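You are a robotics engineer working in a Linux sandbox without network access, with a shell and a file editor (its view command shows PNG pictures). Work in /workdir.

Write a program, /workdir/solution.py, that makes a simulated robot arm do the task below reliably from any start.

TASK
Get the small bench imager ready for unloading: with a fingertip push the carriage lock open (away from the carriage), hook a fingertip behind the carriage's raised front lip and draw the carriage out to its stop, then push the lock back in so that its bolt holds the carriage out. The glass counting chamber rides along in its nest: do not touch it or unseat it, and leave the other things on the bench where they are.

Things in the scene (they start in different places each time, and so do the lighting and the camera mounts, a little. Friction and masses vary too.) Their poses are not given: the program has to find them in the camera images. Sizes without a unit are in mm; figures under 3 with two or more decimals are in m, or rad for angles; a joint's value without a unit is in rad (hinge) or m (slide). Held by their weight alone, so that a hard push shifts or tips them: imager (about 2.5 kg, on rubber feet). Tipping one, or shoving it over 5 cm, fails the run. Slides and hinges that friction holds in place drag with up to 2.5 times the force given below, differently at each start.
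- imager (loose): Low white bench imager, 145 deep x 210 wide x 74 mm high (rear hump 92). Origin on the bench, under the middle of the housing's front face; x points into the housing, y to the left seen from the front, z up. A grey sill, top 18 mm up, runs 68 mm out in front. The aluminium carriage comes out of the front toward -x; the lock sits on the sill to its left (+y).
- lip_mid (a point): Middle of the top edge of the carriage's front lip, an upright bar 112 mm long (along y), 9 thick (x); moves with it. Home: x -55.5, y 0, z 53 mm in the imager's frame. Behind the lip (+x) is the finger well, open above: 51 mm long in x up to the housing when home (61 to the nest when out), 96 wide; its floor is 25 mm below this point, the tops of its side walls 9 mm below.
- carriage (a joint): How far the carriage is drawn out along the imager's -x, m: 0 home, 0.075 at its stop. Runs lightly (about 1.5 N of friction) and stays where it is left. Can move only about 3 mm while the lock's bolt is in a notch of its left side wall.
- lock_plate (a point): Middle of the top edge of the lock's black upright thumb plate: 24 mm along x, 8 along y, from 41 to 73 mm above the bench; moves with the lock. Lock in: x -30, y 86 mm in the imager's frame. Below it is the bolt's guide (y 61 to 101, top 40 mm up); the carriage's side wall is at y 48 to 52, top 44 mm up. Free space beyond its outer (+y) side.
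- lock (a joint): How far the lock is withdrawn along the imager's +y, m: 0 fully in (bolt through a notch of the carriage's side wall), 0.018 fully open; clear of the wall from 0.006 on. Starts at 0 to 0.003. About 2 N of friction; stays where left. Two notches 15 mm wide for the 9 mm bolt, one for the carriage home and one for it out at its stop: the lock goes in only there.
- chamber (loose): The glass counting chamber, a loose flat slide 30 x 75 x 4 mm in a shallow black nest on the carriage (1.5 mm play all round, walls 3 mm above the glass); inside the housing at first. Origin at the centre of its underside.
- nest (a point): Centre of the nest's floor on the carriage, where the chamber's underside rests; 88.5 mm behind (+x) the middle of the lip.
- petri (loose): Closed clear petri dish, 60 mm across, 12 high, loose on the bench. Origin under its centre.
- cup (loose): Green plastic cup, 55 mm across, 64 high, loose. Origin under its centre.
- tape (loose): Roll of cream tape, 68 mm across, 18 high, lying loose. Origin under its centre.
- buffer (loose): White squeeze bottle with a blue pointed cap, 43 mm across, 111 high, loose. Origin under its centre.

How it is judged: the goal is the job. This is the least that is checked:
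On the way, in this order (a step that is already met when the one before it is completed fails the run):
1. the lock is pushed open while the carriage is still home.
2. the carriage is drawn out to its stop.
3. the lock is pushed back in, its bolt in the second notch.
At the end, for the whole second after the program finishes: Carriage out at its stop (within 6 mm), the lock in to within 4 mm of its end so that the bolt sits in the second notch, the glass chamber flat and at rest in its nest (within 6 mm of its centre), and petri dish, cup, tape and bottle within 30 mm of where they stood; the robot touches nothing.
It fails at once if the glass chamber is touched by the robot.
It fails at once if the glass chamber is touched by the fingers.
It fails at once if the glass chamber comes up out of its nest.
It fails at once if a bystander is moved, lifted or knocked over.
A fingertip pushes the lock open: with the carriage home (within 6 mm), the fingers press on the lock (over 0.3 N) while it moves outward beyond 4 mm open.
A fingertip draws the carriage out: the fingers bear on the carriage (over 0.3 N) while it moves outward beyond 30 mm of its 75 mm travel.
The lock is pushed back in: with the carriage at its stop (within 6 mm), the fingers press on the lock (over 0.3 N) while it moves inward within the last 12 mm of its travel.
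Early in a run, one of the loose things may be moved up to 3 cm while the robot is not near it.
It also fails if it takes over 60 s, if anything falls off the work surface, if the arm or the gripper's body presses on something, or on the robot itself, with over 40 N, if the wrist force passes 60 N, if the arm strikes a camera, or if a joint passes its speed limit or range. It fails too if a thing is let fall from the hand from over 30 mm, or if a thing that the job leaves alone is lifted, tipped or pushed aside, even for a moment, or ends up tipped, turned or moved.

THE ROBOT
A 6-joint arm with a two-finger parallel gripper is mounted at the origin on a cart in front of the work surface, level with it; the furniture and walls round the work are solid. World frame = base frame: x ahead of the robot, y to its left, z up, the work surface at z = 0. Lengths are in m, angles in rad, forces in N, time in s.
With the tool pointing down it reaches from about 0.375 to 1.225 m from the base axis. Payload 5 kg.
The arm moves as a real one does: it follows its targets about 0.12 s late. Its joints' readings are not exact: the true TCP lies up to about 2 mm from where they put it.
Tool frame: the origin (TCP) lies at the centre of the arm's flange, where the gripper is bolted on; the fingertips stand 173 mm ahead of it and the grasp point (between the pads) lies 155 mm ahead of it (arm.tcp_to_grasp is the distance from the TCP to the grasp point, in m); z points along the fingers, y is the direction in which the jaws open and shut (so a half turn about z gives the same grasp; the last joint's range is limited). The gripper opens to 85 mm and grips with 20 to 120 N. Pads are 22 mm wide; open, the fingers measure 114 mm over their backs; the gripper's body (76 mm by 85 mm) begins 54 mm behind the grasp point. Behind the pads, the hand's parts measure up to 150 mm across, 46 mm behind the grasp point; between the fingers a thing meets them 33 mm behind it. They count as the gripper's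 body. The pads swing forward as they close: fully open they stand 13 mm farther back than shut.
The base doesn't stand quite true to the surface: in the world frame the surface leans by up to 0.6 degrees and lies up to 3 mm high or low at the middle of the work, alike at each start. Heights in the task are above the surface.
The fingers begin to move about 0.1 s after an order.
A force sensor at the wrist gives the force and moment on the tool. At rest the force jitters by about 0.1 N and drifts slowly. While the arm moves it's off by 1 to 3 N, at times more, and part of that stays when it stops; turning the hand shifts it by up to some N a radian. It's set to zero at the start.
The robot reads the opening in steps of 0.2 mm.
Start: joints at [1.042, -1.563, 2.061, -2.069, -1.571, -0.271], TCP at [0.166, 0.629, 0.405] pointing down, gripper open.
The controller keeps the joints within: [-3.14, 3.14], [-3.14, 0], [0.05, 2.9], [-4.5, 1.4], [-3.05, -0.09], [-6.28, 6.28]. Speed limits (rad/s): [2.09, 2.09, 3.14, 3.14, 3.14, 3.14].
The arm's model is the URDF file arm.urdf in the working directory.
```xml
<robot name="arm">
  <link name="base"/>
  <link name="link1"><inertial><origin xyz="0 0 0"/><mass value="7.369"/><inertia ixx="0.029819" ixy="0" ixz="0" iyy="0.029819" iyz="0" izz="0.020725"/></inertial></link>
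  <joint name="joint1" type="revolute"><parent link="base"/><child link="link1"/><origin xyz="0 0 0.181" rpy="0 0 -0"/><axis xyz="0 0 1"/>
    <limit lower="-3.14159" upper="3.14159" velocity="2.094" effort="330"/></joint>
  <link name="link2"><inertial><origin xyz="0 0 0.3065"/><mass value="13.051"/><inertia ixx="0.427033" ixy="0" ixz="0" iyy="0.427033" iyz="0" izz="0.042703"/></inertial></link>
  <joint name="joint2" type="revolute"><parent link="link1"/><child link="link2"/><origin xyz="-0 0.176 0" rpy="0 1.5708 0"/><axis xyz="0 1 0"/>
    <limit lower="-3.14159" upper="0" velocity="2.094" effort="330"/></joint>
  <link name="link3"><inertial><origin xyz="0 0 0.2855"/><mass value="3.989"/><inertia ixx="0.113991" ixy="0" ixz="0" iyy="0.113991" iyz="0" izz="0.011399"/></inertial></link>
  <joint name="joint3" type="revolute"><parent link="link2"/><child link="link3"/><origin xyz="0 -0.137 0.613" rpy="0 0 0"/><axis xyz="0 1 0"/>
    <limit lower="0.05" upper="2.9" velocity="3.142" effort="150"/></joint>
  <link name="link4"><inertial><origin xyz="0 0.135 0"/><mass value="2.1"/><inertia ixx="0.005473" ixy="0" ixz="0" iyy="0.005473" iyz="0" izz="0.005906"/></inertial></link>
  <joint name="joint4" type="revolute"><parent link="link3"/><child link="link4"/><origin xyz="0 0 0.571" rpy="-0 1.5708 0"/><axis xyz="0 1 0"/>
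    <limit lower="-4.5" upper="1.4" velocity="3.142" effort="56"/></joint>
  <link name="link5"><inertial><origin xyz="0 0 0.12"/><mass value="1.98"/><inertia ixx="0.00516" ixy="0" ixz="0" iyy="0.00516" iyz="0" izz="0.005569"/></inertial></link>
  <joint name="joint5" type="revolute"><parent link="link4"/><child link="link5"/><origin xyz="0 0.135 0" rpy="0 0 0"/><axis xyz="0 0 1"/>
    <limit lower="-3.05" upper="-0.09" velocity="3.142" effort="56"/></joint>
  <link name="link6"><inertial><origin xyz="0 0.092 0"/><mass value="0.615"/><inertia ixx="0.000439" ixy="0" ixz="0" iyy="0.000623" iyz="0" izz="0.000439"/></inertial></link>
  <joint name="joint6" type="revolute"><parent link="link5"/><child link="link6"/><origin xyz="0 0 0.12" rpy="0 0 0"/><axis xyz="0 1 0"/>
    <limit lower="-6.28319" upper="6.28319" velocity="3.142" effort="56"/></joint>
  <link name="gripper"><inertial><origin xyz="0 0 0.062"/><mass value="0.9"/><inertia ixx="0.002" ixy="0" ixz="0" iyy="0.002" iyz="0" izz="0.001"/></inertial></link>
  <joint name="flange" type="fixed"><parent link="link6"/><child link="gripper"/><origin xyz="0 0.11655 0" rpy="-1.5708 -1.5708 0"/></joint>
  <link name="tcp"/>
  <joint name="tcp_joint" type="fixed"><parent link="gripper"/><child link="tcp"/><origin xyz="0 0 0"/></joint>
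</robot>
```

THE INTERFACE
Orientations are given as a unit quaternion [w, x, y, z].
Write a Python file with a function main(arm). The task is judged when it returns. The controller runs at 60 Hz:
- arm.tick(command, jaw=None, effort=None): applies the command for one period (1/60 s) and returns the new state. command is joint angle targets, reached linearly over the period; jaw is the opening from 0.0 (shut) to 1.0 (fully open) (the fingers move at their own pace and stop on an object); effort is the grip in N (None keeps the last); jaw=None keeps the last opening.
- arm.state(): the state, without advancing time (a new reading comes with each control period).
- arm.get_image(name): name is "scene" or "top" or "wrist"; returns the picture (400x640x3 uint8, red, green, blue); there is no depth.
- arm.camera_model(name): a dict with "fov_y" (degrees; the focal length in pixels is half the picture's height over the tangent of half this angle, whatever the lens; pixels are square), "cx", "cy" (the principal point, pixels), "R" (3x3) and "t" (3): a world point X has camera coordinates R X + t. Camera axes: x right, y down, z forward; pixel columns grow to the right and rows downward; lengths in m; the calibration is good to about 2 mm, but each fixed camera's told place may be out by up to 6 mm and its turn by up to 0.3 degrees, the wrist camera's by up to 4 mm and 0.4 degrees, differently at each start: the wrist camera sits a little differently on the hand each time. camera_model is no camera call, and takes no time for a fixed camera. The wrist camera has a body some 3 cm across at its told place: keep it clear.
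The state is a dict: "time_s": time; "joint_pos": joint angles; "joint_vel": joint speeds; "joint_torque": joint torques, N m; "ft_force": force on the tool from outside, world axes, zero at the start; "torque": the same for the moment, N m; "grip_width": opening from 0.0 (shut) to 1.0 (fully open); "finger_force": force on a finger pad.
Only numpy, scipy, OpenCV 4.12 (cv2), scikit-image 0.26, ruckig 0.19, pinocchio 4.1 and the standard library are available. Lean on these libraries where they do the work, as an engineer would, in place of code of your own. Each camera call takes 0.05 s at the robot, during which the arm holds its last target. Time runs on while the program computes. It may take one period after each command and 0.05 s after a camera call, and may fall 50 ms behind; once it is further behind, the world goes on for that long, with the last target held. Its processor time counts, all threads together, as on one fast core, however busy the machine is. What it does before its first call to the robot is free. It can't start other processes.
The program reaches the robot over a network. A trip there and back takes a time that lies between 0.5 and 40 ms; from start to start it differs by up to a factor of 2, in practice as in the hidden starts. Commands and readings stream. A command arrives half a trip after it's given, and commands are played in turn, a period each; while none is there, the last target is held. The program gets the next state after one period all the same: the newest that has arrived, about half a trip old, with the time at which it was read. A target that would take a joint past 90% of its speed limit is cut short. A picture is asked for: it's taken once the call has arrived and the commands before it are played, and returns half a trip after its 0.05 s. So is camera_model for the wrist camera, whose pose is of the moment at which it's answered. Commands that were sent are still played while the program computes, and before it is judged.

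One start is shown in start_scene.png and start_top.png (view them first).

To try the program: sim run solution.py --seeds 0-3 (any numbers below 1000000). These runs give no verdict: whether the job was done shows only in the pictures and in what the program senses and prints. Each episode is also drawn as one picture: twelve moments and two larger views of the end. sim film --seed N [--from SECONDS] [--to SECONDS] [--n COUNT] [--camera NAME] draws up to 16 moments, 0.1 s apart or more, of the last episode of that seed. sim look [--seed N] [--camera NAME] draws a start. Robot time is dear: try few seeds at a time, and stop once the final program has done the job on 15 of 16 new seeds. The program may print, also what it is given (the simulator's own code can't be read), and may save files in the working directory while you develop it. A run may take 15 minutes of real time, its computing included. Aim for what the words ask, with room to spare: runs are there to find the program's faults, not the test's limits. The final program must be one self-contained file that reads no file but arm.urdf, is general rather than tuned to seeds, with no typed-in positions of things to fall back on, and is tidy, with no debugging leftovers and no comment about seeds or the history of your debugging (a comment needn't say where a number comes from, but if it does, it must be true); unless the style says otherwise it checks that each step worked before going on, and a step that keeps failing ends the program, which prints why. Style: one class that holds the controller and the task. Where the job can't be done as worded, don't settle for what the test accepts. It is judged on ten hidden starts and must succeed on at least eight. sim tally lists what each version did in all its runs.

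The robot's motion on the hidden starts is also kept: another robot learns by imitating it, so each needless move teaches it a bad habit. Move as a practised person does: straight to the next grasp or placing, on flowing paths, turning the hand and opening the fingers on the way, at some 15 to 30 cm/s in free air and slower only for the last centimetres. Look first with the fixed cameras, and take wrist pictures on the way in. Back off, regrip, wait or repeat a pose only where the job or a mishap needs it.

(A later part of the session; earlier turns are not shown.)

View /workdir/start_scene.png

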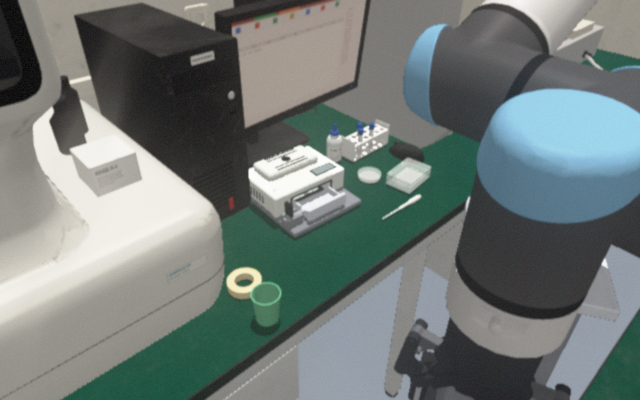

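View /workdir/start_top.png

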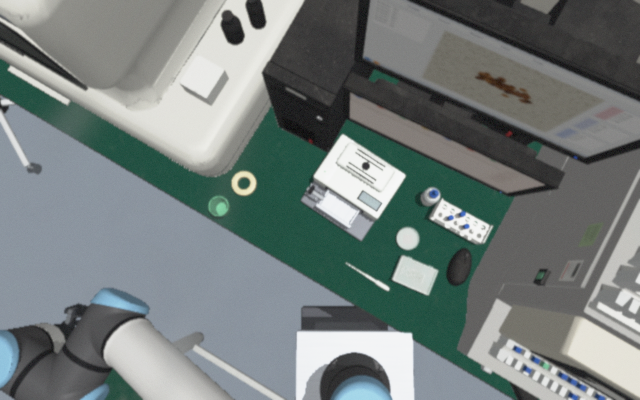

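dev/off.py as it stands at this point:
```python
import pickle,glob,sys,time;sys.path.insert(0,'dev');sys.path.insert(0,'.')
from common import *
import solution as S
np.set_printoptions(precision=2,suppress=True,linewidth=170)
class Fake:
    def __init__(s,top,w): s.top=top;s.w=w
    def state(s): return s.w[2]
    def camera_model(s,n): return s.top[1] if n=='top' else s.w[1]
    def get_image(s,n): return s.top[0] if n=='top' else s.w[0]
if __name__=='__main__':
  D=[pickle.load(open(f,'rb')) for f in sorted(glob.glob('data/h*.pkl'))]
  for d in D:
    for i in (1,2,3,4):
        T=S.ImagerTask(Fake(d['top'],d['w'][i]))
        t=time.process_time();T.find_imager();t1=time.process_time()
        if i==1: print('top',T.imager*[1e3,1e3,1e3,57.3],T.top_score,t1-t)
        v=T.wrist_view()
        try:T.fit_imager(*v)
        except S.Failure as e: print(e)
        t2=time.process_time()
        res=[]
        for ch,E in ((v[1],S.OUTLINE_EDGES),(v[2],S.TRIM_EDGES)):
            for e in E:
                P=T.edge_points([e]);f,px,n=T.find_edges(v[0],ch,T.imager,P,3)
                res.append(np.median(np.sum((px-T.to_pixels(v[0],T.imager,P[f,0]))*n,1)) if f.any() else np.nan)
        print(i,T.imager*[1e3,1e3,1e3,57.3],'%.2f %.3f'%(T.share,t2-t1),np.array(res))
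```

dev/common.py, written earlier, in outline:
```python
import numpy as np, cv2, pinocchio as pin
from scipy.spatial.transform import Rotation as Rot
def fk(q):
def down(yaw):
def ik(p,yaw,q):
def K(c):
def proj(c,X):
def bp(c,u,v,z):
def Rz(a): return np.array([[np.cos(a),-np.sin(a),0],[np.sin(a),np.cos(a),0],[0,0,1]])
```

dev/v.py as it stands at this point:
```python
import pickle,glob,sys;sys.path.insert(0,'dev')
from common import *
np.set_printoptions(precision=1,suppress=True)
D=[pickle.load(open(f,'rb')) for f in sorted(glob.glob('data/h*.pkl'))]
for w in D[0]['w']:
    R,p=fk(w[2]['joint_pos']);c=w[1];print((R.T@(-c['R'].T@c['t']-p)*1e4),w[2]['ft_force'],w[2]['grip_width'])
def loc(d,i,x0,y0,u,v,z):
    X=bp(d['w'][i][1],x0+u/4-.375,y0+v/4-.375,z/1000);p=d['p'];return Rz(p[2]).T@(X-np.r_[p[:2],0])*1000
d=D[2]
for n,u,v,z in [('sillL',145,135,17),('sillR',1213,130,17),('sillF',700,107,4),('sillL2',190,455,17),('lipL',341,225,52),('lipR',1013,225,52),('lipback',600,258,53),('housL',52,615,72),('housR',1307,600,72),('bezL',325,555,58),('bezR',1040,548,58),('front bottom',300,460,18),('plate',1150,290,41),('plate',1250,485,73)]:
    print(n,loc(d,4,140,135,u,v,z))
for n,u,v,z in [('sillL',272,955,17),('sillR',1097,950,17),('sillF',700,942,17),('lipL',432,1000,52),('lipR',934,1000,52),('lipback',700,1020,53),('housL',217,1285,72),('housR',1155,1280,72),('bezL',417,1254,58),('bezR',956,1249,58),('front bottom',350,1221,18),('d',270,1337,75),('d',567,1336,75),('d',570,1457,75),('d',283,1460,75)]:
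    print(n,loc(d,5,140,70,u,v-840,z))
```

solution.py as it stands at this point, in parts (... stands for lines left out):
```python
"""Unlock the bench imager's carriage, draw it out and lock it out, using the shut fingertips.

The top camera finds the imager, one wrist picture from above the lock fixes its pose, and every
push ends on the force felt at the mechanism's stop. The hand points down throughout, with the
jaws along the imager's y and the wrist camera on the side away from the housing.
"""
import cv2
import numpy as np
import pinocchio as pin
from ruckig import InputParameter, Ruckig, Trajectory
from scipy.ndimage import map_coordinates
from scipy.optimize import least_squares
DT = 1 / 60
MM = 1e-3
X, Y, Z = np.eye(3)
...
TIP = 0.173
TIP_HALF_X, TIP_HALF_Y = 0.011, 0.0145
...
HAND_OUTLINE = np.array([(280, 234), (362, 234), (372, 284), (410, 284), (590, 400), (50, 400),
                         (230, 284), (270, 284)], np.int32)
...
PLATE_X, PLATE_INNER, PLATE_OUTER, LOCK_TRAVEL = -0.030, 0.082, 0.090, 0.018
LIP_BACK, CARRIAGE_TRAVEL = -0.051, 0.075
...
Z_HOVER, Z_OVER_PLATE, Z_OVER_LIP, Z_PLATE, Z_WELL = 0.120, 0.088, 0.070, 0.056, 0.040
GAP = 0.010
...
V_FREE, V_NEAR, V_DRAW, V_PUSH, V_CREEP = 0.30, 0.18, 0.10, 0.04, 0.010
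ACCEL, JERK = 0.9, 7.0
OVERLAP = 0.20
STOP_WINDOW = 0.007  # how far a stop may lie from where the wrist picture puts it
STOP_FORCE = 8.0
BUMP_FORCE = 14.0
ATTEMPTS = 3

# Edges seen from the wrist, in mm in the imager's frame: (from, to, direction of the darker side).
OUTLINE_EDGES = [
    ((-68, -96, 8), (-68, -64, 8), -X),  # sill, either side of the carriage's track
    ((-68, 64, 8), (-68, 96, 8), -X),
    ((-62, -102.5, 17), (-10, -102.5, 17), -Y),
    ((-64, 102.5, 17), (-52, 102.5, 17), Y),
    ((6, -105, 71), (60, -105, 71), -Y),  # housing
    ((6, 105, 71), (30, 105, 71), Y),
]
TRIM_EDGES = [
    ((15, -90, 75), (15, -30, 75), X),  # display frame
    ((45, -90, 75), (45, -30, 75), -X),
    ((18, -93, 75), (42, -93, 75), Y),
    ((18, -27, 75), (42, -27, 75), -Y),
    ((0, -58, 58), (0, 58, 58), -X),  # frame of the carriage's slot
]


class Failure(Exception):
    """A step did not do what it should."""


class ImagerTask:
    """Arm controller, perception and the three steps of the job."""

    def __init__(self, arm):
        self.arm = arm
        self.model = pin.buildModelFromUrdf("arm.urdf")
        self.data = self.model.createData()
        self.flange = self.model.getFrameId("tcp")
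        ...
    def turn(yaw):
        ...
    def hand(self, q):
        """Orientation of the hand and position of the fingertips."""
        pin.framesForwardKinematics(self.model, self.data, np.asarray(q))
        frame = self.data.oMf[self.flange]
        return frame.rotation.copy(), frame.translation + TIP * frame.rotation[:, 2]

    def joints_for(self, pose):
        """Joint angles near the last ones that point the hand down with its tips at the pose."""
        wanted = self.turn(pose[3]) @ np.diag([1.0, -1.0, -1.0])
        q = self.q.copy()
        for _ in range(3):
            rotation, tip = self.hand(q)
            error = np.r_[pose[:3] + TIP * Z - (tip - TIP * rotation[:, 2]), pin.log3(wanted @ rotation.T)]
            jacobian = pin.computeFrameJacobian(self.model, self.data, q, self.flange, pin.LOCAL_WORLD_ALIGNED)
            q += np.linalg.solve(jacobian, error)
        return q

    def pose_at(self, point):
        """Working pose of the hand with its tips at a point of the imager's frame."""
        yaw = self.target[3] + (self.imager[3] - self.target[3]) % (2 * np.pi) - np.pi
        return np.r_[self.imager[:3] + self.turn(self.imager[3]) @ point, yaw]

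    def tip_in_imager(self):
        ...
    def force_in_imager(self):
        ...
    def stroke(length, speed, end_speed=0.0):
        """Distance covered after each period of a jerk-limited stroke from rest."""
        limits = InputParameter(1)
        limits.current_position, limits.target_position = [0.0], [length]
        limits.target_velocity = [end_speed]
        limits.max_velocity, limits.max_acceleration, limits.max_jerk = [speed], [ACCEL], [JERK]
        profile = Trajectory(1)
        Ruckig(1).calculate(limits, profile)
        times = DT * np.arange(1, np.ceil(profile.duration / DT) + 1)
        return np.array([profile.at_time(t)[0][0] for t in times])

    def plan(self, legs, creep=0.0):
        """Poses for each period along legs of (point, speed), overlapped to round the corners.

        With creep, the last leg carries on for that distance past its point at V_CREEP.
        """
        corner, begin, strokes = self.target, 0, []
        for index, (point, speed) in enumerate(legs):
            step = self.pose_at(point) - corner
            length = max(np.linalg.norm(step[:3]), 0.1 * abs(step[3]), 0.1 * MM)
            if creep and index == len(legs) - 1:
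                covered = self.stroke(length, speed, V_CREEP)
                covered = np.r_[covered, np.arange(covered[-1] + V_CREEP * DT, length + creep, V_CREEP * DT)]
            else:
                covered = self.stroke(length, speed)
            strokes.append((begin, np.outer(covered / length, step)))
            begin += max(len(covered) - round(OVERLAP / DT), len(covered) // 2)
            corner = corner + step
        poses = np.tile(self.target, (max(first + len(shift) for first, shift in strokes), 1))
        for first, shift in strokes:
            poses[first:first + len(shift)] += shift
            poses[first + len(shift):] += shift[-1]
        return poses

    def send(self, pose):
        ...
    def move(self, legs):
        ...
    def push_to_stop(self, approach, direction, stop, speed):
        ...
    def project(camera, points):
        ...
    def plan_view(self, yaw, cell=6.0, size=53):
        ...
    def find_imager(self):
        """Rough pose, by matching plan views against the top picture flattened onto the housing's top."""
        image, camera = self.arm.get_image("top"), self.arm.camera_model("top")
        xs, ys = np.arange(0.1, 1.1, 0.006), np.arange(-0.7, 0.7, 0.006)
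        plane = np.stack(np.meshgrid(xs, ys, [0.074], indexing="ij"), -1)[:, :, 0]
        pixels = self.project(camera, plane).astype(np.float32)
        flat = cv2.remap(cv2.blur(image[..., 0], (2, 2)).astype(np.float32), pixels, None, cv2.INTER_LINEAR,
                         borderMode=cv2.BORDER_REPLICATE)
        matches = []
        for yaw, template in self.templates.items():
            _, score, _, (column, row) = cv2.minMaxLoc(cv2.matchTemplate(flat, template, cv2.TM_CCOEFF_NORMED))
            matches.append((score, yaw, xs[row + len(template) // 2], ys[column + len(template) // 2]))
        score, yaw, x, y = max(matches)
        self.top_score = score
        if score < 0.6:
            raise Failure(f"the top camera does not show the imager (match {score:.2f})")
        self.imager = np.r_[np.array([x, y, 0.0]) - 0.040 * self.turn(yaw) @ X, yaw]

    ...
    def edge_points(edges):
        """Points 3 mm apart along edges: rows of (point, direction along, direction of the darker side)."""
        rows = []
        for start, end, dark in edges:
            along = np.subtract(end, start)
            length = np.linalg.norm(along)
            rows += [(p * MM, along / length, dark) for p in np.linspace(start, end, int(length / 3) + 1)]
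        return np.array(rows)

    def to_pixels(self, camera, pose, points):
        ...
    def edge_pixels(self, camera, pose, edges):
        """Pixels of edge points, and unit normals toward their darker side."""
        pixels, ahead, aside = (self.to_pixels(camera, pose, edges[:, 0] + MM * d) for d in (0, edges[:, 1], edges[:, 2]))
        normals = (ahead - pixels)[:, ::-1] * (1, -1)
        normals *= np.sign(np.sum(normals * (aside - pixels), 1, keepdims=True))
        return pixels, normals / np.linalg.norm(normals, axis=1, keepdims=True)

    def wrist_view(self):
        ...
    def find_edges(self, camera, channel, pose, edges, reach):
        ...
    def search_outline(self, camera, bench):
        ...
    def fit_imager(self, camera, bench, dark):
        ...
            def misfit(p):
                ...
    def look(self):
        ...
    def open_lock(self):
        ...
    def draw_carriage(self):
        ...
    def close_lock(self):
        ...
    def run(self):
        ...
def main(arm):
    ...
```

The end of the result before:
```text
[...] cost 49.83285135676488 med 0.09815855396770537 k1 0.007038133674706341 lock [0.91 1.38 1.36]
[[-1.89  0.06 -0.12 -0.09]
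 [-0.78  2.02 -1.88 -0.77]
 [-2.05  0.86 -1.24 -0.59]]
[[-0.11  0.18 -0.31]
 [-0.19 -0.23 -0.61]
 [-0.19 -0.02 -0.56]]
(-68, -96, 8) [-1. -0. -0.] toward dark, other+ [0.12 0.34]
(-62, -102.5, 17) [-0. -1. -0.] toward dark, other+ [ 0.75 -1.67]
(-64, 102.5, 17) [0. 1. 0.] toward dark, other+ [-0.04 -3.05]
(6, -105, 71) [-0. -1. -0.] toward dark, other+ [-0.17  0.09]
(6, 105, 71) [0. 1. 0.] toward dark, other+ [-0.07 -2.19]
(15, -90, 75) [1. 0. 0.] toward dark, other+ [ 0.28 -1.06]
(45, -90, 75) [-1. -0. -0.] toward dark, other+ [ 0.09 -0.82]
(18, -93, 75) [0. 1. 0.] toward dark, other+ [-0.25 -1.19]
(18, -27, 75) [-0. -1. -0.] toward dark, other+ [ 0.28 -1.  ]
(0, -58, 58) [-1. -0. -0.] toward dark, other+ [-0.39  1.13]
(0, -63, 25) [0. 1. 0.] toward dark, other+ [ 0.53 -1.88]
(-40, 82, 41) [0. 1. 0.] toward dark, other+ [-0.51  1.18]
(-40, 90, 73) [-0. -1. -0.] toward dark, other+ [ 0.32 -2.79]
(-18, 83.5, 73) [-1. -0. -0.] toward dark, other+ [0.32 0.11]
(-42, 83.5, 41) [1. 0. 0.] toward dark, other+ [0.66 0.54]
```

```bash
cd /workdir; python3 - <<'E'
s=open('solution.py').read()
s=s.replace("(-62, -102.5, 17), (-10, -102.5, 17)","(-62, -103, 15.5), (-10, -103, 15.5)").replace("(-64, 102.5, 17), (-52, 102.5, 17)","(-64, 103, 15.5), (-52, 103, 15.5)")
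s=s.replace("(6, -105, 71), (60, -105, 71)","(6, -104.5, 70.5), (60, -104.5, 70.5)").replace("(6, 105, 71), (30, 105, 71)","(6, 104.5, 70.5), (30, 104.5, 70.5)")
s=s.replace(", 75)",", 74)").replace("((0, -58, 58), (0, 58, 58)","((0, -58, 59), (0, 58, 59)")
open('solution.py','w').write(s)
E
python3 dev/off.py
cat > dev/mk.py <<'E'
# builds dev/logged.py = solution + logging wrapper
import sys
s=open('/workdir/solution.py').read()
s+='''

import pickle,time
class Spy:
    def __init__(s,arm): s.arm=arm;s.log=[];s.pics=[];s.task=None
    def __getattr__(s,n): return getattr(s.arm,n)
    def tick(s,q,**k):
        st=s.arm.tick(q,**k);s.log.append((np.array(q),st));return st
    def get_image(s,n):
        im=s.arm.get_image(n);s.pics.append((n,im,s.arm.camera_model(n) if n!='wrist' else None,s.arm.state()));return im
def main(arm):
    spy=Spy(arm);T=ImagerTask(spy)
    exec(HOOK,globals(),{'T':T})
    try: T.run()
    except Failure as f: print("Stopped:",f)
    t=arm.state()['time_s']
    for i in range(20): arm.tick(T.q)
    end={n:(arm.get_image(n),arm.camera_model(n)) for n in ('wrist','scene','top')}
    name='/workdir/data/r%d.pkl'%time.time_ns()
    pickle.dump(dict(log=spy.log,pics=spy.pics,end=end,imager=T.imager,state=arm.state()),open(name,'wb'))
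    print('t=%.1f'%t,name[-12:],np.round(T.imager*[1e3,1e3,1e3,57.3],1))
'''
s+='HOOK=%r\n'%(open(sys.argv[1]).read() if len(sys.argv)>1 else '')
open('/workdir/dev/logged.py','w').write(s)
E
python3 dev/mk.py; sim run dev/logged.py --seeds 0-1; python3 -c "import matplotlib; print(matplotlib.__version__)"
```

```text
top [517.23  36.94   0.   -35.  ] 0.9319663643836975 0.03681947299999999
1 [516.74  37.39   2.81 -36.49] 0.95 0.039 [-0.18  0.14 -0.4  -0.36  0.57   nan -0.06 -0.01  0.2  -0.17 -0.05]
2 [516.38  37.24   2.62 -36.53] 0.90 0.035 [-0.03  0.28 -0.46 -0.69  0.66   nan -0.05  0.2   0.19 -0.29 -0.23]
3 [516.08  37.22   2.71 -36.49] 0.80 0.034 [-0.14  0.19 -0.56 -0.49  0.99   nan -0.15  0.03  0.3  -0.64 -0.15]
4 [516.04  37.34   2.33 -36.46] 0.53 0.034 [ 0.08  0.24 -0.52 -1.18  0.52  0.    0.07   nan  0.18   nan -0.22]
top [495.36  63.71   0.   -40.  ] 0.9420231580734253 0.03557814100000001
1 [496.6   59.44   6.14 -38.13] 0.95 0.033 [-0.   -0.08 -0.13 -0.19  0.59   nan  0.05  0.1   0.39 -0.48  0.01]
2 [496.27  59.36   5.25 -38.2 ] 0.90 0.028 [ 0.15 -0.08 -0.12 -0.75  0.67   nan  0.13  0.15  0.43 -0.92 -0.11]
3 [496.11  59.76   5.56 -38.18] 0.78 0.028 [ 0.02 -0.15 -0.31 -0.95  0.89  0.43 -0.01  0.    0.68 -1.58  0.07]
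4 [495.93  59.85   4.05 -38.11] 0.52 0.030 [ 0.42 -0.01 -0.32 -1.67  0.34  0.03  0.48   nan  0.28   nan -0.26]
top [489.75  36.9    0.   -25.  ] 0.9191846251487732 0.03213900700000005
1 [496.02  28.36   5.18 -25.68] 0.95 0.030 [-0.07  0.2  -0.24 -0.32  0.54   nan -0.1   0.11  0.3  -0.32 -0.15]
2 [495.5   28.29   4.7  -25.71] 0.88 0.030 [-0.    0.26 -0.28 -0.64  0.66   nan -0.02  0.26  0.35 -0.49 -0.24]
3 [495.23  28.32   4.75 -25.69] 0.76 0.029 [-0.08  0.18 -0.51 -0.55  0.89   nan -0.2   0.    0.59 -1.17 -0.1 ]
the wrist picture does not fit the imager (47% of its edges)
4 [489.75  36.9    0.   -25.  ] 0.47 0.030 [ nan  nan  nan  nan 2.6   nan  nan  nan  nan  nan 2.71]
seed 0: ran (13.9 s)
  peaks (forces smoothed over 0.04 s; joint_speed as a share of its limit): {'wrist_N': 9.28, 'joint_speed': 0.37}
  printed:
    open 0.0014279935814315858
    draw 0.0035593197682859817
    close 0.0025776768711108095
    t=12.1 04197367.pkl [496.1  59.6   5.5 -38.2]
seed 1: ran (14.31 s)
  peaks (forces smoothed over 0.04 s; joint_speed as a share of its limit): {'wrist_N': 11.69, 'joint_speed': 0.42}
  printed:
    open 0.004768460447569858
    draw 0.003182389353341697
    close 0.002651482938475086
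    t=12.5 45220597.pkl [495.4  28.3   4.6 -25.7]
seed 0 drawn, picture: /workdir/pics/film_11_0.png
seed 1 drawn, picture: /workdir/pics/film_11_1.png
2 run
Traceback (most recent call last):
  File "<string>", line 1, in <module>
    import matplotlib; print(matplotlib.__version__)
    ^^^^^^^^^^^^^^^^^
ModuleNotFoundError: No module named 'matplotlib'
```

```bash
cd /workdir; cat > dev/plot.py <<'E'
import pickle,glob,sys;sys.path.insert(0,'dev')
from common import *
def load(f):
    d=pickle.load(open(f,'rb'));I=d['imager'];R=Rz(I[3])
    d['t']=np.array([s['time_s'] for q,s in d['log']])
    d['cmd']=np.array([R.T@(fk(q)[1]-I[:3]) for q,s in d['log']])*1e3
    d['pos']=np.array([R.T@(fk(s['joint_pos'])[1]-I[:3]) for q,s in d['log']])*1e3
    d['F']=np.array([R.T@s['ft_force'] for q,s in d['log']])
    return d
def panel(t,Y,lo,hi,step,W=1500,H=300,Y2=None):
    im=np.full((H,W,3),255,np.uint8);fx=lambda t_:((t_-t[0])/(t[-1]-t[0])*(W-1));fy=lambda y:(hi-y)/(hi-lo)*(H-1)
    for v in np.arange(lo,hi+1e-9,step): cv2.line(im,(0,int(fy(v))),(W,int(fy(v))),(220,)*3);cv2.putText(im,'%g'%v,(0,int(fy(v))),0,.4,(0,0,0))
    for v in np.arange(np.ceil(t[0]),t[-1]): cv2.line(im,(int(fx(v)),0),(int(fx(v)),H),(220,)*3);cv2.putText(im,'%g'%v,(int(fx(v)),H-3),0,.4,(0,0,0))
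    for A,cols in ((Y2,[(170,170,255),(150,230,150),(255,190,170)]),(Y,[(0,0,220),(0,150,0),(220,0,0)])):
        if A is None: continue
        for k in range(A.shape[1]): cv2.polylines(im,[np.c_[fx(t),fy(A[:,k])].astype(np.int32)],False,cols[k],1,cv2.LINE_AA)
    return im
if __name__=='__main__':
    fs=sorted(glob.glob('data/r*.pkl'))[-int(sys.argv[1]):][:3];out=[]
    for f in fs:
        d=load(f);m=d['t']>2
        v=np.linalg.norm(np.gradient(d['cmd'],axis=0)*60,axis=1)
        out+=[panel(d['t'][m],np.c_[d['pos']][m],-140,140,20,Y2=d['cmd'][m]),panel(d['t'][m],d['F'][m],-14,14,2,H=260),panel(d['t'][m],v[m,None],0,300,50,H=100)]
    cv2.imwrite('pics/p.png',np.vstack(out))
E
python3 dev/plot.py 2
```

View /workdir/pics/p.png

View /workdir/pics/film_11_1.png

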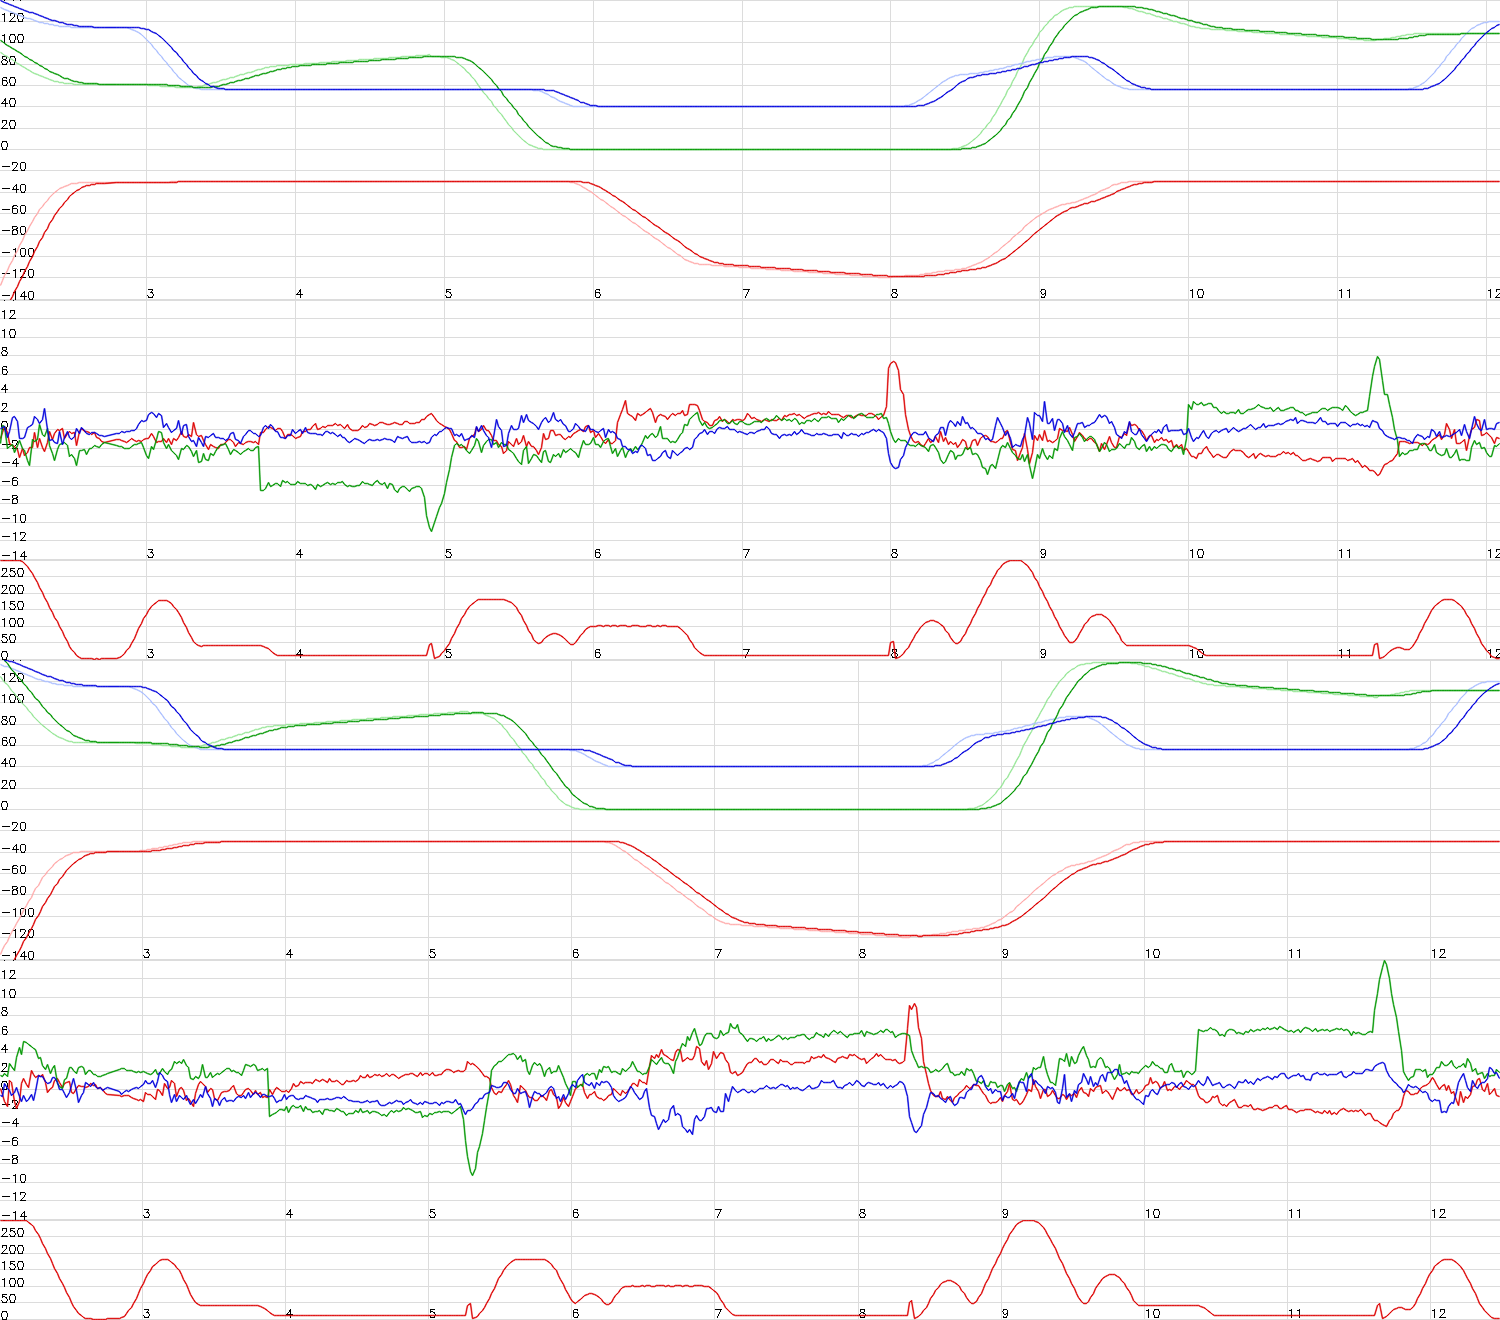

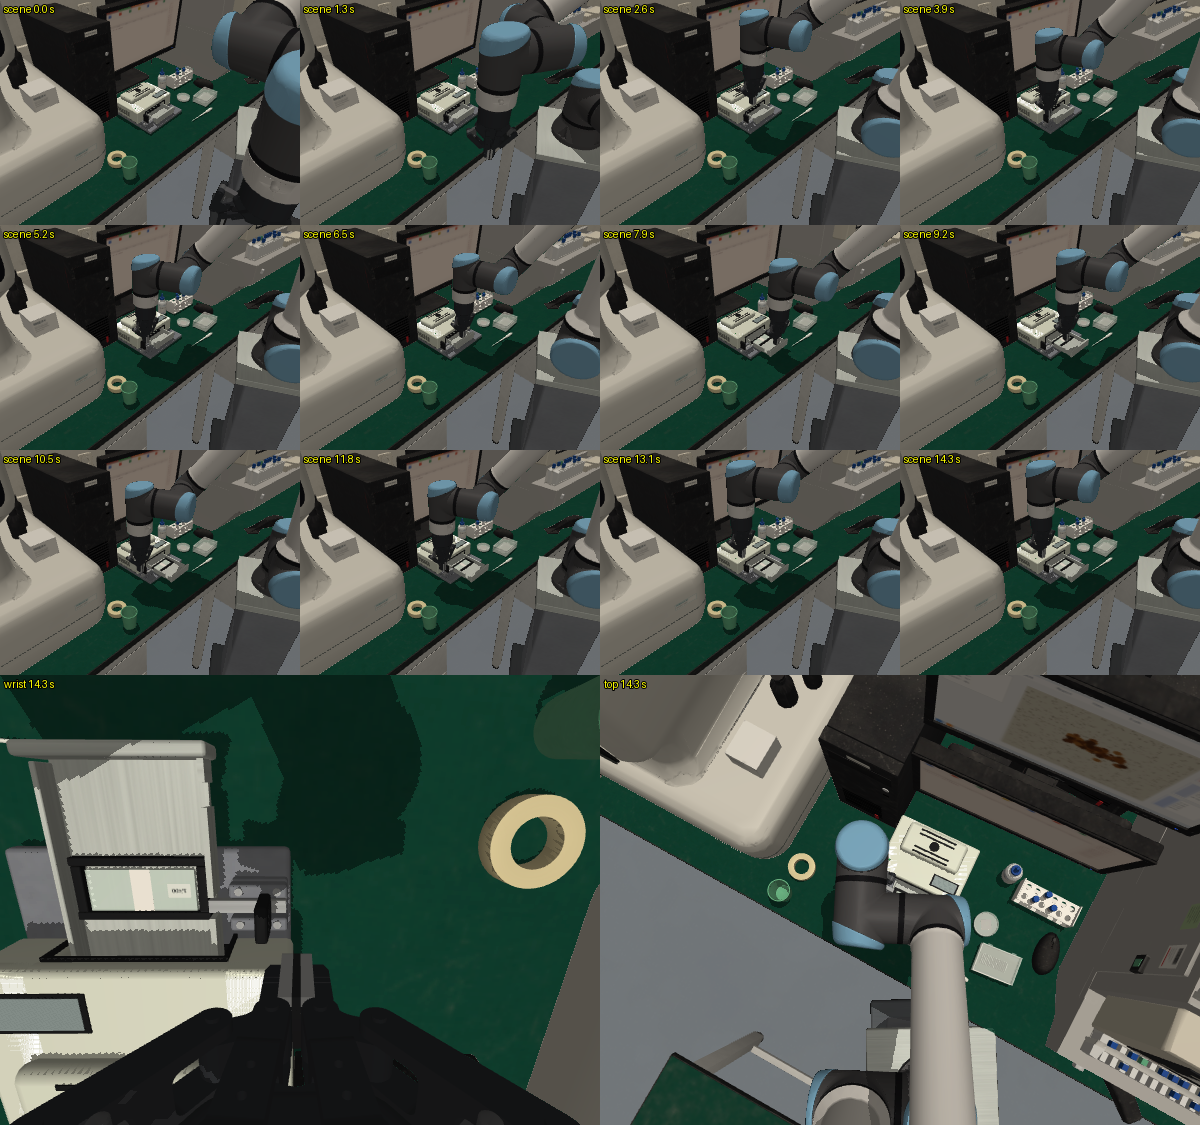

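```bash
cd /workdir; cat > solution.py <<'E'
"""Unlock the bench imager's carriage, draw it out and lock it out, using the shut fingertips.

The top camera finds the imager, one wrist picture from above the lock fixes its pose relative to
the fingertips, and every push ends on the force felt at the mechanism's stop. The hand points down
throughout, with the jaws along the imager's y and the wrist camera away from the housing.
"""
import cv2
import numpy as np
import pinocchio as pin
from ruckig import InputParameter, Ruckig, Trajectory
from scipy.ndimage import map_coordinates
from scipy.optimize import least_squares

DT = 1 / 60
MM = 1e-3
X, Y, Z = np.eye(3)

# The shut fingertips: distance from the flange, half sizes along the imager's x and y.
TIP = 0.173
TIP_HALF_X, TIP_HALF_Y = 0.011, 0.0135

# The mechanism, in the imager's frame.
PLATE_X, PLATE_INNER, PLATE_OUTER, LOCK_TRAVEL = -0.030, 0.082, 0.090, 0.018
LIP_BACK, CARRIAGE_TRAVEL = -0.051, 0.075

# Fingertip heights above the bench, and the gap left when bringing the fingers beside a part.
Z_HOVER, Z_OVER_PLATE, Z_OVER_LIP, Z_PLATE, Z_WELL = 0.120, 0.095, 0.066, 0.056, 0.040
GAP = 0.010

# Speeds (m/s), their rates of change, and the longest time (s) by which successive strokes overlap.
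V_FREE, V_NEAR, V_DRAW, V_PUSH, V_CREEP = 0.30, 0.18, 0.09, 0.04, 0.010
ACCEL, JERK = 0.9, 7.0
OVERLAP = 0.33

STOP_WINDOW = 0.005  # how far a stop may lie from where it is expected
BOLT_TOLERANCE = 0.003  # a bolt that misses the notch stops 6 mm short
STOP_FORCE, STOP_RISE = 6.0, 3.0  # N: a stop resists with this much, and this much more than sliding did
BUMP_FORCE = 14.0
ATTEMPTS = 3

# Edges seen from the wrist, in mm in the imager's frame: (from, to, direction of the darker side).
OUTLINE_EDGES = [
    ((-68, -96, 8), (-68, -64, 8), -X),  # sill, either side of the carriage's track
    ((-68, 64, 8), (-68, 96, 8), -X),
    ((-62, -102.5, 15.5), (-10, -102.5, 15.5), -Y),
    ((-64, 102.5, 15.5), (-52, 102.5, 15.5), Y),
    ((6, -105, 70.5), (60, -105, 70.5), -Y),  # housing
    ((6, 105, 70.5), (30, 105, 70.5), Y),
]
TRIM_EDGES = [
    ((15, -90, 74), (15, -30, 74), X),  # display frame
    ((45, -90, 74), (45, -30, 74), -X),
    ((18, -93, 74), (42, -93, 74), Y),
    ((18, -27.3, 74), (42, -27.3, 74), -Y),
    ((0, -58, 59), (0, 58, 59), -X),  # frame of the carriage's slot
]

# The shut hand in a wrist picture: right halves of outlines, in pixels from the middle of the pads' tip edge.
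PAD_SHAPE = [(3, 0), (13, 0), (16, 39), (4, 39)]
FINGER_SHAPE = [(0, 0), (13, 0), (14, 11), (23, 11), (27, 15), (30, 42), (33, 52), (0, 52)]
HAND_SHAPE = [(0, -5), (20, -5), (34, 8), (40, 42), (84, 42), (300, 180), (0, 180)]


class Failure(Exception):
    """A step did not do what it should."""


class ImagerTask:
    """Arm controller, perception and the three steps of the job."""

    def __init__(self, arm):
        self.arm = arm
        self.model = pin.buildModelFromUrdf("arm.urdf")
        self.data = self.model.createData()
        self.flange = self.model.getFrameId("tcp")
        self.plan_views = {yaw: self.plan_view(yaw) for yaw in np.radians(np.arange(-180, 180, 4))}
        self.outline = self.edge_points(OUTLINE_EDGES)
        self.trim = self.edge_points(TRIM_EDGES)

        self.state = arm.state()
        self.q = np.array(self.state["joint_pos"])
        rotation, tip = self.hand(self.q)
        self.target = np.r_[tip, np.arctan2(rotation[1, 0], rotation[0, 0])]  # fingertip x, y, z, yaw
        camera = arm.camera_model("wrist")
        self.mount = dict(camera, R=camera["R"] @ rotation, t=camera["R"] @ tip + camera["t"])  # in the tips' frame
        self.force_zero = np.zeros(3)
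        self.imager = None  # x, y, z, yaw
        self.drawn = 0.0  # how far the fingers have taken the carriage

    # ---------------------------------------------------------------- kinematics

    @staticmethod
    def turn(yaw):
        return pin.rpy.rpyToMatrix(0.0, 0.0, float(yaw))

    def hand(self, q):
        """Orientation of the hand and position of the fingertips."""
        pin.framesForwardKinematics(self.model, self.data, np.asarray(q))
        frame = self.data.oMf[self.flange]
        return frame.rotation.copy(), frame.translation + TIP * frame.rotation[:, 2]

    def joints_for(self, pose):
        """Joint angles near the last ones that point the hand down with its tips at the pose."""
        wanted = self.turn(pose[3]) @ np.diag([1.0, -1.0, -1.0])
        q = self.q.copy()
        for _ in range(3):
            rotation, tip = self.hand(q)
            error = np.r_[pose[:3] + TIP * Z - (tip - TIP * rotation[:, 2]), pin.log3(wanted @ rotation.T)]
            jacobian = pin.computeFrameJacobian(self.model, self.data, q, self.flange, pin.LOCAL_WORLD_ALIGNED)
            q += np.linalg.solve(jacobian, error)
        return q

    def pose_at(self, point):
        """Working pose of the hand with its tips at a point of the imager's frame."""
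        yaw = self.target[3] + (self.imager[3] - self.target[3]) % (2 * np.pi) - np.pi
        return np.r_[self.imager[:3] + self.turn(self.imager[3]) @ point, yaw]

    def tip(self):
        """Measured position of the fingertips in the imager's frame."""
        return self.turn(self.imager[3]).T @ (self.hand(self.state["joint_pos"])[1] - self.imager[:3])

    def force(self):
        """Measured force on the hand in the imager's frame."""
        return self.turn(self.imager[3]).T @ (self.state["ft_force"] - self.force_zero)

    # -------------------------------------------------------------------- motion

    @staticmethod
    def stroke(length, speed, end_speed=0.0):
        """Distance covered after each period of a jerk-limited stroke from rest."""
        limits = InputParameter(1)
        limits.current_position, limits.target_position = [0.0], [length]
        limits.target_velocity = [end_speed]
        limits.max_velocity, limits.max_acceleration, limits.max_jerk = [speed], [ACCEL], [JERK]
        profile = Trajectory(1)
        Ruckig(1).calculate(limits, profile)
        times = DT * np.arange(1, np.ceil(profile.duration / DT) + 1)
        return np.array([profile.at_time(t)[0][0] for t in times])

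    def plan(self, legs, creep=0.0):
        """Poses for each period along legs of (point, speed), overlapped to round the corners.

        With creep, the last leg carries on for that distance past its point at V_CREEP.
        """
        poses, corner, room = self.target[None], self.target, 0
        for index, (point, speed) in enumerate(legs):
            step = self.pose_at(point) - corner
            corner = corner + step
            length = max(np.linalg.norm(step[:3]), 0.1 * abs(step[3]), 0.1 * MM)
            if creep and index == len(legs) - 1:
                covered = self.stroke(length, speed, V_CREEP)
                covered = np.r_[covered, np.arange(covered[-1] + V_CREEP * DT, length + creep, V_CREEP * DT)]
            else:
                covered = self.stroke(length, speed)
            overlap = min(room, len(covered) // 2)
            poses = np.pad(poses, ((0, len(covered) - overlap), (0, 0)), "edge")
            poses[-len(covered):] += np.outer(covered / length, step)
            room = min(round(OVERLAP / DT), len(covered) // 2)
        return poses[1:]

    def send(self, pose):
        self.target = pose
        self.q = self.joints_for(pose)
        self.state = self.arm.tick(self.q, jaw=0.0)

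    def move(self, legs):
        for pose in self.plan(legs):
            self.send(pose)

    def ease_off(self, direction):
        """Halt, with the target a little way along direction from where the fingers are."""
        self.send(self.pose_at(self.tip() + 0.5 * MM * direction))

    def push_to_stop(self, name, approach, direction, stop, speed):
        """Follow the approach, then push along direction; return how far past `stop` the stop was felt."""
        resistance = []
        for pose in self.plan(approach + [(stop - STOP_WINDOW * direction, speed)], creep=2 * STOP_WINDOW + 2 * MM):
            self.send(pose)
            force, past = self.force(), (self.tip() - stop) @ direction
            resistance.append(-force @ direction)
            if past > -STOP_WINDOW and len(resistance) > 20:
                if min(resistance[-2:]) > max(STOP_FORCE, np.median(resistance[-20:-6]) + STOP_RISE):
                    self.ease_off(-direction)
                    return past
            if np.linalg.norm(force) > BUMP_FORCE:
                self.ease_off(force / np.linalg.norm(force))
                raise Failure(f"{name}: the fingers were blocked {-past / MM:.0f} mm before the stop")
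        raise Failure(f"{name}: no stop was felt")

    def withdraw(self, direction):
        """Lift the fingers clear of the imager, leaning along direction away from what they touched."""
        aside = self.tip() + GAP * direction
        self.move([(np.r_[aside[:2], Z_HOVER], V_NEAR)])

    # ---------------------------------------------------------------- top camera

    @staticmethod
    def focal(camera):
        return 200 / np.tan(np.radians(camera["fov_y"]) / 2)

    def project(self, camera, points):
        seen = points @ camera["R"].T + camera["t"]
        return self.focal(camera) * seen[..., :2] / seen[..., 2:] + (camera["cx"], camera["cy"])

    def plan_view(self, yaw):
        """Brightness of the imager from above in 6 mm cells (rows x, columns y), centred on its x = 40 mm."""
        fine = np.arange(-158.0, 159.0, 2.0)
        grid = np.stack(np.meshgrid(fine, fine, indexing="ij"), -1) @ self.turn(yaw)[:2, :2]
        x, y = grid[..., 0] + 40, grid[..., 1]
        view = np.full(x.shape, 0.15, np.float32)
        for x0, x1, y0, y1, shade in [(-68, 0, -100, 100, 0.6),  # sill
                                      (-60, 0, -54, 54, 0.85),  # carriage
                                      (-42, -18, 80, 92, 0.2),  # thumb plate
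                                      (0, 145, -105, 105, 1.0),  # housing
                                      (15, 45, -93, -27, 0.55)]:  # display
            view[(x > x0) & (x < x1) & (y > y0) & (y < y1)] = shade
        return cv2.resize(view, None, fx=1 / 3, fy=1 / 3, interpolation=cv2.INTER_AREA)

    def find_imager(self):
        """Rough pose, by matching plan views against the top picture flattened onto the housing's top."""
        image, camera = self.arm.get_image("top"), self.arm.camera_model("top")
        xs, ys = np.arange(0.1, 1.1, 0.006), np.arange(-0.7, 0.7, 0.006)
        plane = np.stack(np.meshgrid(xs, ys, [0.074], indexing="ij"), -1)[:, :, 0]
        red = cv2.GaussianBlur(image[..., 0].astype(np.float32), (3, 3), 0)
        flat = cv2.remap(red, self.project(camera, plane).astype(np.float32), None, cv2.INTER_LINEAR,
                         borderMode=cv2.BORDER_REPLICATE)
        matches = []
        for yaw, view in self.plan_views.items():
            _, score, _, (column, row) = cv2.minMaxLoc(cv2.matchTemplate(flat, view, cv2.TM_CCOEFF_NORMED))
            matches.append((score, yaw, xs[row + len(view) // 2], ys[column + len(view) // 2]))
        score, yaw, x, y = max(matches)
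        if score < 0.7:
            raise Failure(f"the top camera does not show the imager (match {score:.2f})")
        self.imager = np.r_[np.array([x, y, 0.0]) - 0.040 * self.turn(yaw) @ X, yaw]

    # -------------------------------------------------------------- wrist camera

    @staticmethod
    def paint(canvas, half_shape, origin, value):
        """Fill a shape and its mirror image."""
        for side in (1, -1):
            cv2.fillPoly(canvas, [np.int32(np.multiply(half_shape, (side, 1)) + origin)], value)
        return canvas

    def sight_fingertips(self, dark):
        """The pixel of the pads' tip edge, and the camera mount shifted so as to put the edge there."""
        anchor, size, reach = np.array([34, 0]), np.array([69, 53]), 20
        template = self.paint(np.ones(size[::-1], np.float32), PAD_SHAPE, anchor, 0.0)
        mask = self.paint(np.zeros(size[::-1], np.float32), FINGER_SHAPE, anchor, 1.0)
        edge = TIP_HALF_X * X
        expected = self.project(self.mount, edge)
        corner = np.int32(expected) - anchor - reach
        (left, top), (right, bottom) = corner, corner + size + 2 * reach
        scores = cv2.matchTemplate(dark[top:bottom, left:right], template, cv2.TM_CCOEFF_NORMED, mask=mask)
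        _, score, _, best = cv2.minMaxLoc(np.nan_to_num(scores, posinf=0.0))
        if score < 0.5:
            raise Failure(f"the wrist picture does not show the shut fingertips (match {score:.2f})")
        pixel = corner + best + anchor
        depth = (self.mount["R"] @ edge + self.mount["t"])[2]
        shift = np.r_[(pixel - expected) * depth / self.focal(self.mount), 0.0]
        return pixel, dict(self.mount, t=self.mount["t"] + shift)

    def wrist_view(self):
        """A wrist picture as its camera, a map of bench green and a map of darkness (both NaN on the hand)."""
        before = self.state["joint_pos"]
        image = self.arm.get_image("wrist").astype(np.float32)
        self.state = self.arm.state()
        rotation, tip = self.hand((before + self.state["joint_pos"]) / 2)
        red, green = image[..., 0], image[..., 1]
        bench = np.clip((green - red) / (green + red + 10) / 0.25, 0, 1)
        dark = -np.log(green + 20)
        pixel, mount = self.sight_fingertips(dark)
        world_to_camera = mount["R"] @ rotation.T
        camera = dict(mount, R=world_to_camera, t=mount["t"] - world_to_camera @ tip)
        return camera, self.paint(bench, HAND_SHAPE, pixel, np.nan), self.paint(dark, HAND_SHAPE, pixel, np.nan)

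    @staticmethod
    def edge_points(edges):
        """Points 3 mm apart along edges: rows of (point, direction along, direction of the darker side)."""
        rows = []
        for start, end, darker in edges:
            along = np.subtract(end, start)
            length = np.linalg.norm(along)
            rows += [(p * MM, along / length, darker) for p in np.linspace(start, end, int(length / 3) + 1)]
        return np.array(rows)

    def to_pixels(self, camera, pose, points):
        return self.project(camera, points @ self.turn(pose[3]).T + pose[:3])

    def edge_pixels(self, camera, pose, edges):
        """Pixels of edge points, and unit normals toward their darker side."""
        pixels, ahead, aside = (self.to_pixels(camera, pose, edges[:, 0] + MM * direction)
                                for direction in (0, edges[:, 1], edges[:, 2]))
        normals = (ahead - pixels)[:, ::-1] * (1, -1)
        normals *= np.sign(np.sum(normals * (aside - pixels), 1, keepdims=True))
        return pixels, normals / np.linalg.norm(normals, axis=1, keepdims=True)

    def find_edges(self, camera, channel, pose, edges, reach):
        """Edge points with a steep rise of the channel within reach pixels: points, pixels of the rise, normals."""
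        pixels, normals = self.edge_pixels(camera, pose, edges)
        offsets = np.arange(-reach - 1, reach + 1.01, 0.25)
        probes = pixels[:, None] + offsets[:, None] * normals[:, None]
        profiles = map_coordinates(channel, [probes[..., 1], probes[..., 0]], order=1, cval=np.nan)
        rise, offsets = profiles[:, 8:] - profiles[:, :-8], offsets[4:-4]
        found = rise.max(1) > 0.35
        rise = rise[found]
        near_peak = abs(offsets - offsets[rise.argmax(1), None]) < 2
        weights = near_peak * np.clip(rise - rise.max(1, keepdims=True) / 2, 0, None)
        shifts = weights @ offsets / weights.sum(1)
        return edges[found, 0], pixels[found] + shifts[:, None] * normals[found], normals[found]

    def search_outline(self, camera, bench):
        """The pose whose outline best parts the imager from the bench, allowing for it having been moved."""
        steps = np.arange(-0.048, 0.049, 0.004)
        shifts = np.stack(np.meshgrid(steps, steps, [0.0]), -1).reshape(-1, 3)
        bench = np.nan_to_num(bench, nan=0.5)
        candidates = []
        for yaw in self.imager[3] + np.radians(np.arange(-15, 16, 3)):
            pose = np.r_[self.imager[:3], yaw]
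            normals = self.edge_pixels(camera, pose, self.outline)[1]
            pixels = self.project(camera, self.outline[:, 0] @ self.turn(yaw).T + (pose[:3] + shifts)[:, None])
            outer, inner = (cv2.remap(bench, (pixels + side * normals).astype(np.float32), None, cv2.INTER_NEAREST)
                            for side in (4, -4))
            scores = (outer - inner).mean(1)
            candidates.append((scores.max(), *(pose + np.r_[shifts[scores.argmax()], 0])))
        return np.array(max(candidates)[1:])

    def fit_imager(self, camera, bench, dark):
        """Refine the imager's pose on the edges in a wrist picture; return the share of them that fit."""
        def misfit(trial):
            return np.r_[np.sum((self.to_pixels(camera, trial, points) - pixels) * normals, 1), trial[2] / 0.005]

        pose = self.search_outline(camera, bench)
        outline, trim = (bench, self.outline), (dark, self.trim)
        for reach, groups in ((8, [outline]), (4, [outline, trim]), (2, [outline, trim])):
            matches = [self.find_edges(camera, channel, pose, edges, reach) for channel, edges in groups]
            points, pixels, normals = map(np.concatenate, zip(*matches))
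            pose = least_squares(misfit, pose, loss="soft_l1", f_scale=0.5, x_scale=[1, 1, 1, 10], max_nfev=12).x
        self.imager = pose
        return np.sum(abs(misfit(pose)[:-1]) < 1.5) / (len(self.outline) + len(self.trim))

    # ---------------------------------------------------------------------- task

    def approach_and_look(self):
        """Bring the fingers above the lock, zero the force there and locate the imager from the wrist."""
        self.move([((PLATE_X, PLATE_INNER - TIP_HALF_Y - GAP, Z_HOVER), V_FREE)])
        forces = []
        for _ in range(6):  # the arm runs behind its target
            self.send(self.target)
            forces.append(self.state["ft_force"])
        self.force_zero = np.mean(forces, axis=0)
        share = self.fit_imager(*self.wrist_view())
        if share < 0.55:
            raise Failure(f"only {share:.0%} of the imager's edges fit the wrist picture")

    def open_lock(self):
        """Push the thumb plate outward to its stop; return how far along y it is from where it was seen."""
        y = PLATE_INNER - TIP_HALF_Y
        approach = [((PLATE_X, y - GAP, Z_OVER_PLATE), V_NEAR), ((PLATE_X, y - GAP, Z_PLATE), V_NEAR)]
        return self.push_to_stop("opening the lock", approach, Y, (PLATE_X, y + LOCK_TRAVEL, Z_PLATE), V_PUSH)

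    def draw_carriage(self):
        """Dip into the well just behind the lip and draw the carriage to its stop."""
        x = LIP_BACK + TIP_HALF_X
        entry = x - self.drawn + GAP
        approach = [((entry, 0.0, Z_PLATE), V_NEAR), ((entry, 0.0, Z_WELL), V_NEAR)]
        try:
            self.push_to_stop("drawing the carriage", approach, -X, (x - CARRIAGE_TRAVEL, 0.0, Z_WELL), V_DRAW)
        finally:  # a later attempt must dip behind the lip, not onto the glass
            self.drawn = np.clip(x - self.tip()[0], self.drawn, CARRIAGE_TRAVEL)

    def close_lock(self, y_offset):
        """Leave the well, go round the thumb plate and push it in until the bolt is through the notch."""
        y = PLATE_OUTER + TIP_HALF_Y + y_offset
        outside = y + LOCK_TRAVEL + GAP
        approach = [((self.tip()[0] + GAP, 0.0, Z_OVER_LIP), V_NEAR),
                    ((PLATE_X - 0.035, outside, Z_OVER_LIP), V_FREE),
                    ((PLATE_X, outside, Z_PLATE), V_NEAR)]
        past = self.push_to_stop("closing the lock", approach, -Y, (PLATE_X, y, Z_PLATE), V_PUSH)
        if past < -BOLT_TOLERANCE:
            raise Failure(f"closing the lock: the bolt stopped {-past / MM:.0f} mm short")

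    def run(self):
        for attempt in range(1, ATTEMPTS + 1):
            try:
                if self.imager is None:
                    self.find_imager()
                self.approach_and_look()
                y_offset = self.open_lock()
                self.draw_carriage()
                self.close_lock(y_offset)
                self.withdraw(Y)
                print("Done: the carriage is out at its stop and locked.")
                return
            except Failure as failure:
                print(f"Attempt {attempt}: {failure}")
                if self.imager is not None:
                    sideways = self.force() * (1, 1, 0)
                    self.withdraw(sideways / max(np.linalg.norm(sideways), STOP_FORCE))
        print(f"Giving up after {ATTEMPTS} attempts.")


def main(arm):
    ImagerTask(arm).run()
E
cat > dev/off2.py <<'E'
import sys;sys.path.insert(0,'dev')
from off import *
D=[pickle.load(open(f,'rb')) for f in sorted(glob.glob('data/h*.pkl'))]
om=cv2.minMaxLoc;last=[0]
def mm(a): r=om(a);last[0]=r[1];return r
cv2.minMaxLoc=mm
for d in D:
    for i in range(1,7):
        T=S.ImagerTask(Fake(d['top'],d['w'][i]));T.find_imager()
        t=time.process_time()
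        px,m=T.sight_fingertips(-np.log(d['w'][i][0][...,1].astype(np.float32)+20));sc=last[0]
        sh=T.fit_imager(*T.wrist_view())
        print(i,px,'%.2f'%sc,(m['t']-T.mount['t'])*1e3,T.imager*[1e3,1e3,1e3,57.3],'%.2f %.3f'%(sh,time.process_time()-t))
E
python3 dev/off2.py
```

```text
1 [322 250] 0.88 [1.07 5.53 0.  ] [511.91  39.88   1.24 -36.43] 0.95 0.047
2 [322 250] 0.88 [1.06 5.52 0.  ] [511.53  39.5    0.81 -36.46] 1.00 0.042
3 [322 250] 0.87 [1.06 5.53 0.  ] [511.21  39.55   1.   -36.45] 0.93 0.042
4 [322 250] 0.89 [1.06 5.52 0.  ] [511.22  39.41   0.25 -36.39] 0.66 0.044
5 [322 250] 0.89 [1.06 5.53 0.  ] [511.21  39.41   0.01 -36.39] 1.00 0.043
6 [322 250] 0.88 [1.06 5.53 0.  ] [510.9   39.96   0.57 -36.37] 0.30 0.042
1 [324 250] 0.89 [2.06 5.53 0.  ] [491.24  61.34   4.57 -38.07] 0.95 0.043
2 [324 250] 0.88 [2.06 5.53 0.  ] [490.84  61.09   3.51 -38.11] 1.00 0.041
3 [324 250] 0.89 [2.06 5.52 0.  ] [490.65  61.37   3.72 -38.09] 0.87 0.042
4 [324 251] 0.89 [2.07 6.03 0.  ] [490.21  61.51   1.76 -37.95] 0.65 0.042
5 [324 250] 0.88 [2.06 5.53 0.  ] [490.25  60.49   1.38 -38.07] 1.00 0.042
6 [324 250] 0.89 [2.07 5.53 0.  ] [490.14  61.92   1.74 -37.95] 0.32 0.039
1 [314 248] 0.89 [-2.95  4.53  0.  ] [493.43  33.09   3.93 -25.61] 0.95 0.039
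2 [314 248] 0.89 [-2.94  4.53  0.  ] [492.92  32.72   3.14 -25.63] 0.97 0.038
3 [314 248] 0.90 [-2.95  4.52  0.  ] [492.63  32.95   3.41 -25.64] 0.83 0.040
4 [314 248] 0.89 [-2.95  4.52  0.  ] [492.53  32.7    1.93 -25.54] 0.57 0.039
5 [314 248] 0.87 [-2.95  4.53  0.  ] [492.62  32.07   1.43 -25.65] 1.00 0.045
6 [314 248] 0.89 [-2.95  4.52  0.  ] [492.13  33.43   1.7  -25.51] 0.30 0.041
```

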